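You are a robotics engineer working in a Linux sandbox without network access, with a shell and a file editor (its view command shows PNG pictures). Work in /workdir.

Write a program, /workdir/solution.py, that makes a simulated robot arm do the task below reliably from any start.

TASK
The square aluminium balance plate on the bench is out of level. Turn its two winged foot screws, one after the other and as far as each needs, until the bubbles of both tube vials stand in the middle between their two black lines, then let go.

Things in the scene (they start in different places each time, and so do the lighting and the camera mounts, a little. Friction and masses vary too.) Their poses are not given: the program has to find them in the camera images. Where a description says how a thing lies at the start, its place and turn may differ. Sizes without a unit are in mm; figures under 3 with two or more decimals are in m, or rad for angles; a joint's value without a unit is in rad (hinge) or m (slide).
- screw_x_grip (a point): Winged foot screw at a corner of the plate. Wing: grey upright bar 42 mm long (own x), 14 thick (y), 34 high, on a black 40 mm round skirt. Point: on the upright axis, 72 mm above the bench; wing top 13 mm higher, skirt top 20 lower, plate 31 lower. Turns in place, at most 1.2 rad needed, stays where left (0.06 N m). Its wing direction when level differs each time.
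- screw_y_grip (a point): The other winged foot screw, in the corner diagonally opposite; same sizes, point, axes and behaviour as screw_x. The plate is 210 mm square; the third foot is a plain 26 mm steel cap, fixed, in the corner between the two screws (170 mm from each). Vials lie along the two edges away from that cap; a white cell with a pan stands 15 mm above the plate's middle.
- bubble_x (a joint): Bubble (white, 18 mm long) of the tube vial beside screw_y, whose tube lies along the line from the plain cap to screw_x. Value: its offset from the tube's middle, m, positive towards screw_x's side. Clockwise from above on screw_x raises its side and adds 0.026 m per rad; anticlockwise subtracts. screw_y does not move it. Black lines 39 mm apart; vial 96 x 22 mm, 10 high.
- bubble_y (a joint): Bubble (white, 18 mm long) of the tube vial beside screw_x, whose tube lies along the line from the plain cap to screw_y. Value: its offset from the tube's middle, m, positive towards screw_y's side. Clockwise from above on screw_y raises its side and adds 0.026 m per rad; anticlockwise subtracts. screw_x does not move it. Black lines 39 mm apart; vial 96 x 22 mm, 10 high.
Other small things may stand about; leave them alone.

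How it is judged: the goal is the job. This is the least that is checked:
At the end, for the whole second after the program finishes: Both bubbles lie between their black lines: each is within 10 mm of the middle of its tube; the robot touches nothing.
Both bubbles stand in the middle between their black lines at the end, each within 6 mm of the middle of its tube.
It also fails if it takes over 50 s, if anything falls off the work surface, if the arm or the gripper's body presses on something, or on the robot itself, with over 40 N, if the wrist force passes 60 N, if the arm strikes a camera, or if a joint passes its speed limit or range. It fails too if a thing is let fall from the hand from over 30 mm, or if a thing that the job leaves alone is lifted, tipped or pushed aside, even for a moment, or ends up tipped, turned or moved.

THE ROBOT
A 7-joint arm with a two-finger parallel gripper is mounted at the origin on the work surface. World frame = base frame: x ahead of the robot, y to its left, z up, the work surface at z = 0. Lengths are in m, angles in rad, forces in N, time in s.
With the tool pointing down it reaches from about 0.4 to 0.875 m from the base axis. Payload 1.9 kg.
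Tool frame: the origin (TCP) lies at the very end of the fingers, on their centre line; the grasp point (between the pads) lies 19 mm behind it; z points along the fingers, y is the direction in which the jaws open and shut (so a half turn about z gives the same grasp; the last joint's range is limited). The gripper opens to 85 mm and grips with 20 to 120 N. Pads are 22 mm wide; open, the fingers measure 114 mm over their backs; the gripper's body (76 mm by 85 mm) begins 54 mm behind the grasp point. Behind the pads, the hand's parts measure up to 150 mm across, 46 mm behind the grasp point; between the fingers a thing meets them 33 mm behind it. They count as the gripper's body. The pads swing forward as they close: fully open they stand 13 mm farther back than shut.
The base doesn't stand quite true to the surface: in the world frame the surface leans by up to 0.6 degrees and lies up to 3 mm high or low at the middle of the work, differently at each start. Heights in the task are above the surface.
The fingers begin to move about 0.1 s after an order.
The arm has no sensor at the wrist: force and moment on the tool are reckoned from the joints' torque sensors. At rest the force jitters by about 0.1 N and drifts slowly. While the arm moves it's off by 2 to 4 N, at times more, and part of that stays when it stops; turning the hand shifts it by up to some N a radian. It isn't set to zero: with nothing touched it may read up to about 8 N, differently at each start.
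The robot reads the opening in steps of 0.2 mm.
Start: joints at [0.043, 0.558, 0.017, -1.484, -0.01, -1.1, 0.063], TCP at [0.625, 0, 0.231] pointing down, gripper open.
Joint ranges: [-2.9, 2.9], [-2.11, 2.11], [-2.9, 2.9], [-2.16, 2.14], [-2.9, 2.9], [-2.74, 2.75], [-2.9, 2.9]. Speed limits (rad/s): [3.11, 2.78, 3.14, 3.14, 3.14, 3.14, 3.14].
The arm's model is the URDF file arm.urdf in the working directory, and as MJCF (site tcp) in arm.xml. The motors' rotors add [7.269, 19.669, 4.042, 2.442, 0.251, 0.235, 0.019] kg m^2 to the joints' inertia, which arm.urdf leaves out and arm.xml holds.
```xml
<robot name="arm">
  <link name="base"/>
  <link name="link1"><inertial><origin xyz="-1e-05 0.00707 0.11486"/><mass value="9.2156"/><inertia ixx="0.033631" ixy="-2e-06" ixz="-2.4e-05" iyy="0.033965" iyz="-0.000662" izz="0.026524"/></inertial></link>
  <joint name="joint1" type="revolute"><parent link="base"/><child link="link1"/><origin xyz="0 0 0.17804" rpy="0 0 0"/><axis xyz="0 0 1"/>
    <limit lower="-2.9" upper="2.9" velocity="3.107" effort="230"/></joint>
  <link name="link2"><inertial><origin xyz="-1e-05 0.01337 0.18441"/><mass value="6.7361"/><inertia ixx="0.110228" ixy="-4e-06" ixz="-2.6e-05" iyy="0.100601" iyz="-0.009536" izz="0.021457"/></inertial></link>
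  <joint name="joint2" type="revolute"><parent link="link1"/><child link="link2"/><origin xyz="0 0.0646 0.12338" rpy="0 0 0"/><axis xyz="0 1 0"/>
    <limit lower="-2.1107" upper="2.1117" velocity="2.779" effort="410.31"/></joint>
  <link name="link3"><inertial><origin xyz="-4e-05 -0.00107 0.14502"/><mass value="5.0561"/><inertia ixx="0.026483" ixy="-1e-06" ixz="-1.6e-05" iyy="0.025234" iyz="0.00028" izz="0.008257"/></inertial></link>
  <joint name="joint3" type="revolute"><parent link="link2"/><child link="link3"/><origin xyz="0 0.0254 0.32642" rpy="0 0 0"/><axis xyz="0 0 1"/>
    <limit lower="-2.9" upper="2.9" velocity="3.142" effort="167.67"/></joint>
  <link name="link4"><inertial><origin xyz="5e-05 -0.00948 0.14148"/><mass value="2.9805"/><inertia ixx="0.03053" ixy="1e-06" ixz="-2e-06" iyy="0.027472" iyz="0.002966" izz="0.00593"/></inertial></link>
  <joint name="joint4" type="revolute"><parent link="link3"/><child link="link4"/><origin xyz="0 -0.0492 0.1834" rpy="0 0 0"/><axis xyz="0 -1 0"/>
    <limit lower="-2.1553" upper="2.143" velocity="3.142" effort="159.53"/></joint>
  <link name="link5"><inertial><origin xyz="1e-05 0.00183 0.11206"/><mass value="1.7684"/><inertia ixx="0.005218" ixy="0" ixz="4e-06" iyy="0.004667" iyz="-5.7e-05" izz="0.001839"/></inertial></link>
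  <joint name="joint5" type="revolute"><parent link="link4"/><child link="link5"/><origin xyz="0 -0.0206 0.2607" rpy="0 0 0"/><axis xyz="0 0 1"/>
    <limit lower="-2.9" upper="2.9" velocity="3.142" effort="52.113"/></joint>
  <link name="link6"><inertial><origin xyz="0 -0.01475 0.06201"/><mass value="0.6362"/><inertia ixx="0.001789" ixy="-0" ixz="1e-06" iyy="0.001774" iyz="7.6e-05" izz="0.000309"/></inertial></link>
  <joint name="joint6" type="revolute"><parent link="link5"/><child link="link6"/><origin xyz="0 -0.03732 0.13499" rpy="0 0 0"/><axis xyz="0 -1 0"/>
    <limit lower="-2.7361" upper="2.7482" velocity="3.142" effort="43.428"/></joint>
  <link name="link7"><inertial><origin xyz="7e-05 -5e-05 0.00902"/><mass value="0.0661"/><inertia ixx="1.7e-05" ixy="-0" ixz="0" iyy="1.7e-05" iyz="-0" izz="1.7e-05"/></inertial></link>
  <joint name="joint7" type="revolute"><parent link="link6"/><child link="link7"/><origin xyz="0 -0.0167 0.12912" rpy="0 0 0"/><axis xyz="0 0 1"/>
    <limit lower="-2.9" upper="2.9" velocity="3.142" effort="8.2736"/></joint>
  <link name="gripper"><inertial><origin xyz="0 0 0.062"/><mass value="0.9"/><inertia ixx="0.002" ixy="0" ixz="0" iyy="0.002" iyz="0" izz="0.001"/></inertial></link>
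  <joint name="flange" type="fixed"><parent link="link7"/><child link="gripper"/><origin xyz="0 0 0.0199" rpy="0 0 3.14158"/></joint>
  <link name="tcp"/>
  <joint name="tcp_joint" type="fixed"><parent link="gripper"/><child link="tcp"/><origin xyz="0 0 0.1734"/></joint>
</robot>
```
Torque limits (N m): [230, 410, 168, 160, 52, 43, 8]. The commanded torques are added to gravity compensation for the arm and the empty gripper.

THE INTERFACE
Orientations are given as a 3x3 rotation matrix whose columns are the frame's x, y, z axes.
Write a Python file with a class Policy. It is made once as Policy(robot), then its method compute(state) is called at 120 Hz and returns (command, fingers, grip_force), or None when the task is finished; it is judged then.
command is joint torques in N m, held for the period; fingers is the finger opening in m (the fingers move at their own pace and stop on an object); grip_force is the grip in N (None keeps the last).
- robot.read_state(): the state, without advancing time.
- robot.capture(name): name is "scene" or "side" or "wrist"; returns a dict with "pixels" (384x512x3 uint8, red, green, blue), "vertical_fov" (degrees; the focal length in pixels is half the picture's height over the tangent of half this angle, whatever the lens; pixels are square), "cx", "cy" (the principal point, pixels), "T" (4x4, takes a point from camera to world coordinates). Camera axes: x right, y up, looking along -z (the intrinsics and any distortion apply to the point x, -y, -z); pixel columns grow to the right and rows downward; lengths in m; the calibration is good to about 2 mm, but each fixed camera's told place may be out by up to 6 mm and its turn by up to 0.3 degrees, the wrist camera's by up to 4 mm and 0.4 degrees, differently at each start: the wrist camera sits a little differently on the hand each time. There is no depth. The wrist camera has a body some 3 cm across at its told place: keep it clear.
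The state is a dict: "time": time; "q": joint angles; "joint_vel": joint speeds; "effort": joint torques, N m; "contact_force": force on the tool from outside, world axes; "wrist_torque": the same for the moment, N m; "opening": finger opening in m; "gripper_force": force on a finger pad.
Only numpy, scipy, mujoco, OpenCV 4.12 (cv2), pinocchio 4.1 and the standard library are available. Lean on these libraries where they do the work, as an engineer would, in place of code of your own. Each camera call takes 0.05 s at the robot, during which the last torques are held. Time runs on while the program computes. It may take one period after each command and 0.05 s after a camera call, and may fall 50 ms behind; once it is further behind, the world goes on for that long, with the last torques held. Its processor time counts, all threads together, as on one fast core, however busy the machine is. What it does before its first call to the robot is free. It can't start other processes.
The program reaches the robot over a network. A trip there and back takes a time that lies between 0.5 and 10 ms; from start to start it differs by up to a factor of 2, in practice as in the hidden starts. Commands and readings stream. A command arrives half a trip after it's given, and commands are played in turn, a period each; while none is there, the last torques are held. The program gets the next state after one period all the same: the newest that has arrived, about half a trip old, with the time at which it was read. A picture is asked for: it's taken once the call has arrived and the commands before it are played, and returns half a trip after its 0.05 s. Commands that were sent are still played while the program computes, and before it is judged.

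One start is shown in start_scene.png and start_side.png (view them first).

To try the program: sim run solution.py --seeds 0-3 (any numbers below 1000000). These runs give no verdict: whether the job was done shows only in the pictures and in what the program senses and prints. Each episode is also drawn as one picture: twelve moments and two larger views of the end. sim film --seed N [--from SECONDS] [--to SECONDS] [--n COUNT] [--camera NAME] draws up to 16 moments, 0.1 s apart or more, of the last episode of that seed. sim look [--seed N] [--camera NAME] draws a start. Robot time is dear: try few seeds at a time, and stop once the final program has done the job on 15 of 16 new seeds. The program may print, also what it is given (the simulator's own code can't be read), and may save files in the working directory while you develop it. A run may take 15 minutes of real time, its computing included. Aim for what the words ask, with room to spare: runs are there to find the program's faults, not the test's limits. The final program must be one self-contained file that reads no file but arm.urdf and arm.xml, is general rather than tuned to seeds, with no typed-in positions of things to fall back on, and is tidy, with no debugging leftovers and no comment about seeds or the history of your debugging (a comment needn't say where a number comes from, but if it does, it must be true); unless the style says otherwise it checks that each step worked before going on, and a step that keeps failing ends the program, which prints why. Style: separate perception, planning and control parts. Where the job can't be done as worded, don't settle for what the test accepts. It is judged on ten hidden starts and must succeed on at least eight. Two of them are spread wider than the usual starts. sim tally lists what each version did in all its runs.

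View /workdir/start_scene.png

View /workdir/start_side.png

```bash
cd /workdir; ls -la; cat arm.xml; sim --help; nproc
```

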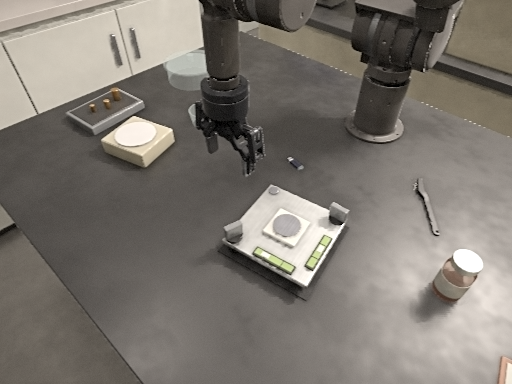

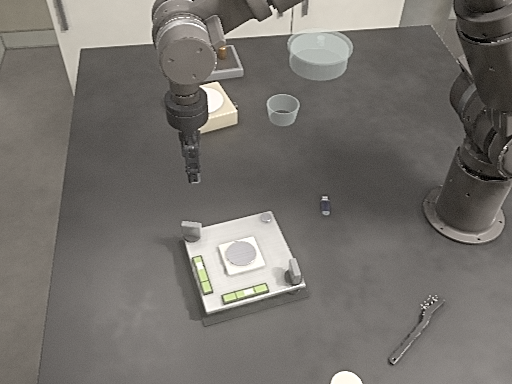

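```text
total 536
drwxr-xr-x  3 agent agent   4096 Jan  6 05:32 .
drwxr-xr-x 23 root  root    4096 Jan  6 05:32 ..
-rw-r--r--  1 agent agent   3485 Jan  1  1970 arm.urdf
-rw-r--r--  1 agent agent   2421 Jan  1  1970 arm.xml
drwxr-xr-x  2 agent agent   4096 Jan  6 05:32 pics
-rw-r--r--  1 agent agent 255560 Jan  1  1970 start_scene.png
-rw-r--r--  1 agent agent 270084 Jan  1  1970 start_side.png
<mujoco model="arm">
  <compiler angle="radian" eulerseq="XYZ"/>
  <worldbody>
    <body name="link1" pos="0 0 0.17804" euler="0 0 0">
      <joint name="joint1" axis="0 0 1" range="-2.9 2.9" armature="7.27"/>
      <inertial pos="-1e-05 0.00707 0.11486" mass="9.2156" fullinertia="0.033631 0.033965 0.026524 -2e-06 -2.4e-05 -0.000662"/>
      <body name="link2" pos="0 0.0646 0.12338" euler="0 0 0">
        <joint name="joint2" axis="0 1 0" range="-2.1107 2.1117" armature="19.7"/>
        <inertial pos="-1e-05 0.01337 0.18441" mass="6.7361" fullinertia="0.110228 0.100601 0.021457 -4e-06 -2.6e-05 -0.009536"/>
        <body name="link3" pos="0 0.0254 0.32642" euler="0 0 0">
          <joint name="joint3" axis="0 0 1" range="-2.9 2.9" armature="4.04"/>
          <inertial pos="-4e-05 -0.00107 0.14502" mass="5.0561" fullinertia="0.026483 0.025234 0.008257 -1e-06 -1.6e-05 0.00028"/>
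          <body name="link4" pos="0 -0.0492 0.1834" euler="0 0 0">
            <joint name="joint4" axis="0 -1 0" range="-2.1553 2.143" armature="2.44"/>
            <inertial pos="5e-05 -0.00948 0.14148" mass="2.9805" fullinertia="0.03053 0.027472 0.00593 1e-06 -2e-06 0.002966"/>
            <body name="link5" pos="0 -0.0206 0.2607" euler="0 0 0">
              <joint name="joint5" axis="0 0 1" range="-2.9 2.9" armature="0.251"/>
              <inertial pos="1e-05 0.00183 0.11206" mass="1.7684" fullinertia="0.005218 0.004667 0.001839 0 4e-06 -5.7e-05"/>
              <body name="link6" pos="0 -0.03732 0.13499" euler="0 0 0">
                <joint name="joint6" axis="0 -1 0" range="-2.7361 2.7482" armature="0.235"/>
                <inertial pos="0 -0.01475 0.06201" mass="0.6362" fullinertia="0.001789 0.001774 0.000309 -0 1e-06 7.6e-05"/>
                <body name="link7" pos="0 -0.0167 0.12912" euler="0 0 0">
                  <joint name="joint7" axis="0 0 1" range="-2.9 2.9" armature="0.0186"/>
                  <inertial pos="7e-05 -5e-05 0.00902" mass="0.0661" fullinertia="1.7e-05 1.7e-05 1.7e-05 -0 0 -0"/>
                  <body name="gripper" pos="0 0 0.0199" euler="0 0 3.14158">
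                    <inertial pos="0 0 0.062" mass="0.9" diaginertia="0.002 0.002 0.001"/>
                    <site name="tcp" pos="0 0 0.1734"/>
                  </body>
                </body>
              </body>
            </body>
          </body>
        </body>
      </body>
    </body>
  </worldbody>
</mujoco>usage: sim [-h] {run,look,film,tally} ...

positional arguments:
  {run,look,film,tally}

options:
  -h, --help            show this help message and exit
4
```

```bash
cd /workdir; sim run --help; sim look --help; sim film --help; for s in 1 2 3 4 5 6; do sim look --seed $s; done; sim look --seed 1 --camera wrist; ls pics
```

```text
usage: sim run [-h] [--seeds SEEDS] [--film] program

positional arguments:
  program

options:
  -h, --help     show this help message and exit
  --seeds SEEDS
  --film
usage: sim look [-h] [--seed SEED] [--camera CAMERA]

options:
  -h, --help       show this help message and exit
  --seed SEED
  --camera CAMERA
usage: sim film [-h] [--seed SEED] [--from START] [--to STOP] [--n N]
                [--camera CAMERA]

options:
  -h, --help       show this help message and exit
  --seed SEED
  --from START
  --to STOP
  --n N
  --camera CAMERA
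picture: /workdir/pics/look_1.png
picture: /workdir/pics/look_2.png
picture: /workdir/pics/look_3.png
picture: /workdir/pics/look_4.png
picture: /workdir/pics/look_5.png
picture: /workdir/pics/look_6.png
picture: /workdir/pics/look_7.png
look_1.png
look_2.png
look_3.png
look_4.png
look_5.png
look_6.png
look_7.png
```

```bash
cd /workdir; python -c "
import cv2,numpy as np
ims=[cv2.imread(f'pics/look_{i}.png') for i in range(1,8)]
print([i.shape for i in ims])
cv2.imwrite('m.png',np.vstack([np.hstack(ims[:3]),np.hstack(ims[3:6])]))"
```

View /workdir/m.png

View /workdir/pics/look_7.png

```text
[(384, 512, 3), (384, 512, 3), (384, 512, 3), (384, 512, 3), (384, 512, 3), (384, 512, 3), (384, 512, 3)]
```

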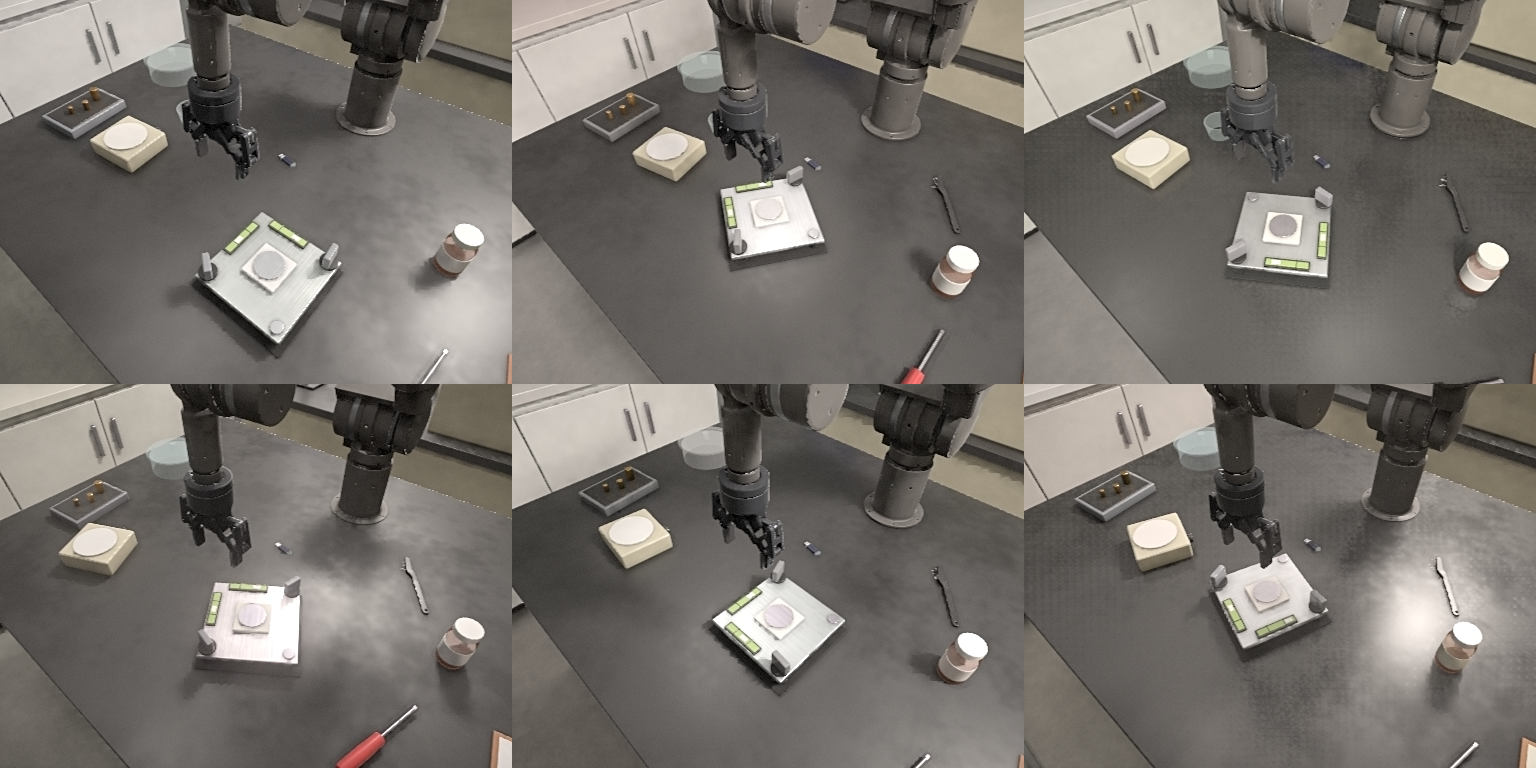

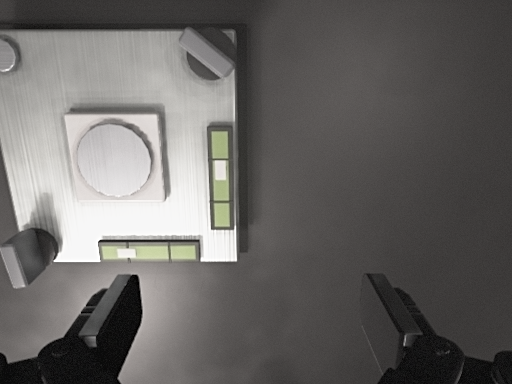

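```bash
cd /workdir; mkdir -p d; cat > ex.py <<'E'
import numpy as np, mujoco, pickle, time
from scipy.spatial.transform import Rotation as Rot
np.set_printoptions(precision=4,suppress=True,linewidth=160)
class Policy:
    def __init__(s,robot):
        s.r=robot; s.m=mujoco.MjModel.from_xml_path('arm.xml'); s.d=mujoco.MjData(s.m); s.m.opt.gravity[:]=0
        s.g=s.run(); s.log=[]; s.pics=[]
    def fk(s,q):
        s.d.qpos[:]=q; mujoco.mj_kinematics(s.m,s.d); mujoco.mj_comPos(s.m,s.d)
        J=np.zeros((6,7)); mujoco.mj_jacSite(s.m,s.d,J[:3],J[3:],0)
        return s.d.site_xpos[0].copy(),s.d.site_xmat[0].reshape(3,3).copy(),J
    def ik(s,q,p,R):
        q=q.copy()
        for i in range(30):
            a,b,J=s.fk(q); e=np.r_[p-a,Rot.from_matrix(R@b.T).as_rotvec()]
            q+=np.linalg.pinv(J)@e*.7
        return q
    def tau(s,q,v,a):
        st=s.st; s.d.qpos[:]=st['q']; s.d.qvel[:]=v; s.d.qacc[:]=a
        mujoco.mj_inverse(s.m,s.d)
        kp=np.array([4000,6000,3000,2500,250,200,15]); kd=np.array([300,550,160,130,9,8,.6])
        t=s.d.qfrc_inverse+kp*(q-st['q'])+kd*(v-st['joint_vel'])
        s.log.append(np.r_[st['time'],q,st['q'],st['joint_vel'],t,st['effort'],st['contact_force'],st['wrist_torque'],st['opening'],v])
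        return t
    def move(s,q1,T):
        q0=s.q; n=int(T*120)
        for i in range(n+50):
            u=min(1,i/n); 
            yield s.tau(q0+(q1-q0)*(10*u**3-15*u**4+6*u**5),(q1-q0)*(30*u**2-60*u**3+30*u**4)/T,(q1-q0)*(60*u-180*u**2+120*u**3)/T/T)
        s.q=q1; print('err',q1-s.st['q'],s.fk(q1)[0]-s.fk(s.st['q'])[0],s.st['contact_force'])
    def cap(s,n):
        c=s.r.capture(n); c['q']=s.st['q']; c['name']=n; s.pics.append(c); return c
    def run(s):
        s.q=np.array(s.st['q']); p,R,_=s.fk(s.q); print(p,R); print(s.st)
        yield s.tau(s.q,np.zeros(7),np.zeros(7))
        for n in ['scene','side','wrist']:
            c=s.cap(n); print(n,{k:v for k,v in c.items() if k!='pixels'})
        T=np.eye(4);T[:3,:3]=R;T[:3,3]=p; print(np.linalg.inv(T)@c['T'])
        for pp,y in [((.6,.1,.3),0),((.6,.1,.3),1.5),((.6,.1,.18),-1.)]:
            yield from s.move(s.ik(s.q,np.array(pp),Rot.from_euler('z',y).as_matrix()@R),1.6)
            s.cap('wrist')
        pickle.dump((s.pics,np.array(s.log)),open('d/ex.pkl','wb'))
    def compute(s,st):
        s.st=st
        t=next(s.g,None)
        return None if t is None else (t,.085,None)
E
sim run ex.py --seeds 1
```

```text
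seed 1: ran (7.68 s)
  peaks (forces smoothed over 0.04 s; joint_speed as a share of its limit): {'wrist_N': 0.64, 'joint_speed': 0.82}
  printed:
    [0.6247 0.0001 0.2304] [[ 1.      0.     -0.0016]
     [ 0.     -1.      0.    ]
     [-0.0016 -0.     -1.    ]]
    {'time': 0.0, 'q': array([ 0.0432,  0.5589,  0.0174, -1.4848, -0.0102, -1.0996,  0.0626]), 'joint_vel': array([-0.0006, -0.    ,  0.0008,  0.0006,  0.0004,  0.0006,  0.0003]), 'effort': array([  2.4396, -50.7165,  -0.4058,  15.6398,  -0.3646,   0.1896,  -0.2793]), 'contact_force': array([-0.3318, -3.5905, -0.8893]), 'wrist_torque': array([-0.0673,  0.0709, -0.2921]), 'gripper_force': 0.0, 'opening': 0.085463}
    scene {'vertical_fov': 56.163480681701145, 'cx': 260.9879356861762, 'cy': 188.58069073022997, 'T': array([[-0.6351, -0.5577,  0.5345,  0.9386],
           [ 0.7723, -0.4683,  0.4292,  0.34  ],
           [ 0.011 ,  0.6854,  0.7281,  0.6667],
           [ 0.    ,  0.    ,  0.    ,  1.    ]]), 'q': array([ 0.0432,  0.5589,  0.0174, -1.4848, -0.0102, -1.0996,  0.0626]), 'name': 'scene'}
    side {'vertical_fov': 39.459262306971695, 'cx': 251.03210097619572, 'cy': 195.64421565154763, 'T': array([[-0.9897, -0.1091,  0.0929,  0.6259],
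           [ 0.1432, -0.7233,  0.6755,  0.7624],
           [-0.0065,  0.6818,  0.7315,  0.9376],
           [ 0.    ,  0.    ,  0.    ,  1.    ]]), 'q': array([ 0.0432,  0.5589,  0.0174, -1.4848, -0.0102, -1.0996,  0.0626]), 'name': 'side'}
    wrist {'vertical_fov': 53.31149322830548, 'cx': 252.19728486772345, 'cy': 194.9570321540296, 'T': array([[ 0.0003,  0.947 ,  0.3214,  0.7074],
           [-1.    ,  0.0005, -0.0005,  0.0032],
           [-0.0006, -0.3214,  0.947 ,  0.3739],
           [ 0.    ,  0.    ,  0.    ,  1.    ]]), 'q': array([ 0.0432,  0.5589,  0.0174, -1.4848, -0.0102, -1.0996,  0.0626]), 'name': 'wrist'}
    [[ 0.0003  0.9475  0.3198  0.0825]
     [ 1.     -0.0004  0.0005 -0.0031]
     [ 0.0006  0.3198 -0.9475 -0.1436]
     [ 0.      0.      0.      1.    ]]
    err [ 0.0034 -0.0036  0.0034  0.0055 -0.0059 -0.0099  0.0374] [-0.0005  0.0021  0.0044] [ 0.8524 -2.9495 -0.5109]
    err [-0.0034 -0.0036  0.0034 -0.0056 -0.017  -0.0045 -0.0374] [-0.0014 -0.0059  0.0009] [ 1.4822  3.2493 -3.7483]
    err [ 0.0034  0.0036 -0.0035 -0.0055  0.0169  0.0099  0.0374] [-0.0014  0.004  -0.0044] [-3.3861 -3.3687  0.3304]
seed 1 drawn, picture: /workdir/pics/film_1_1.png
1 run
```

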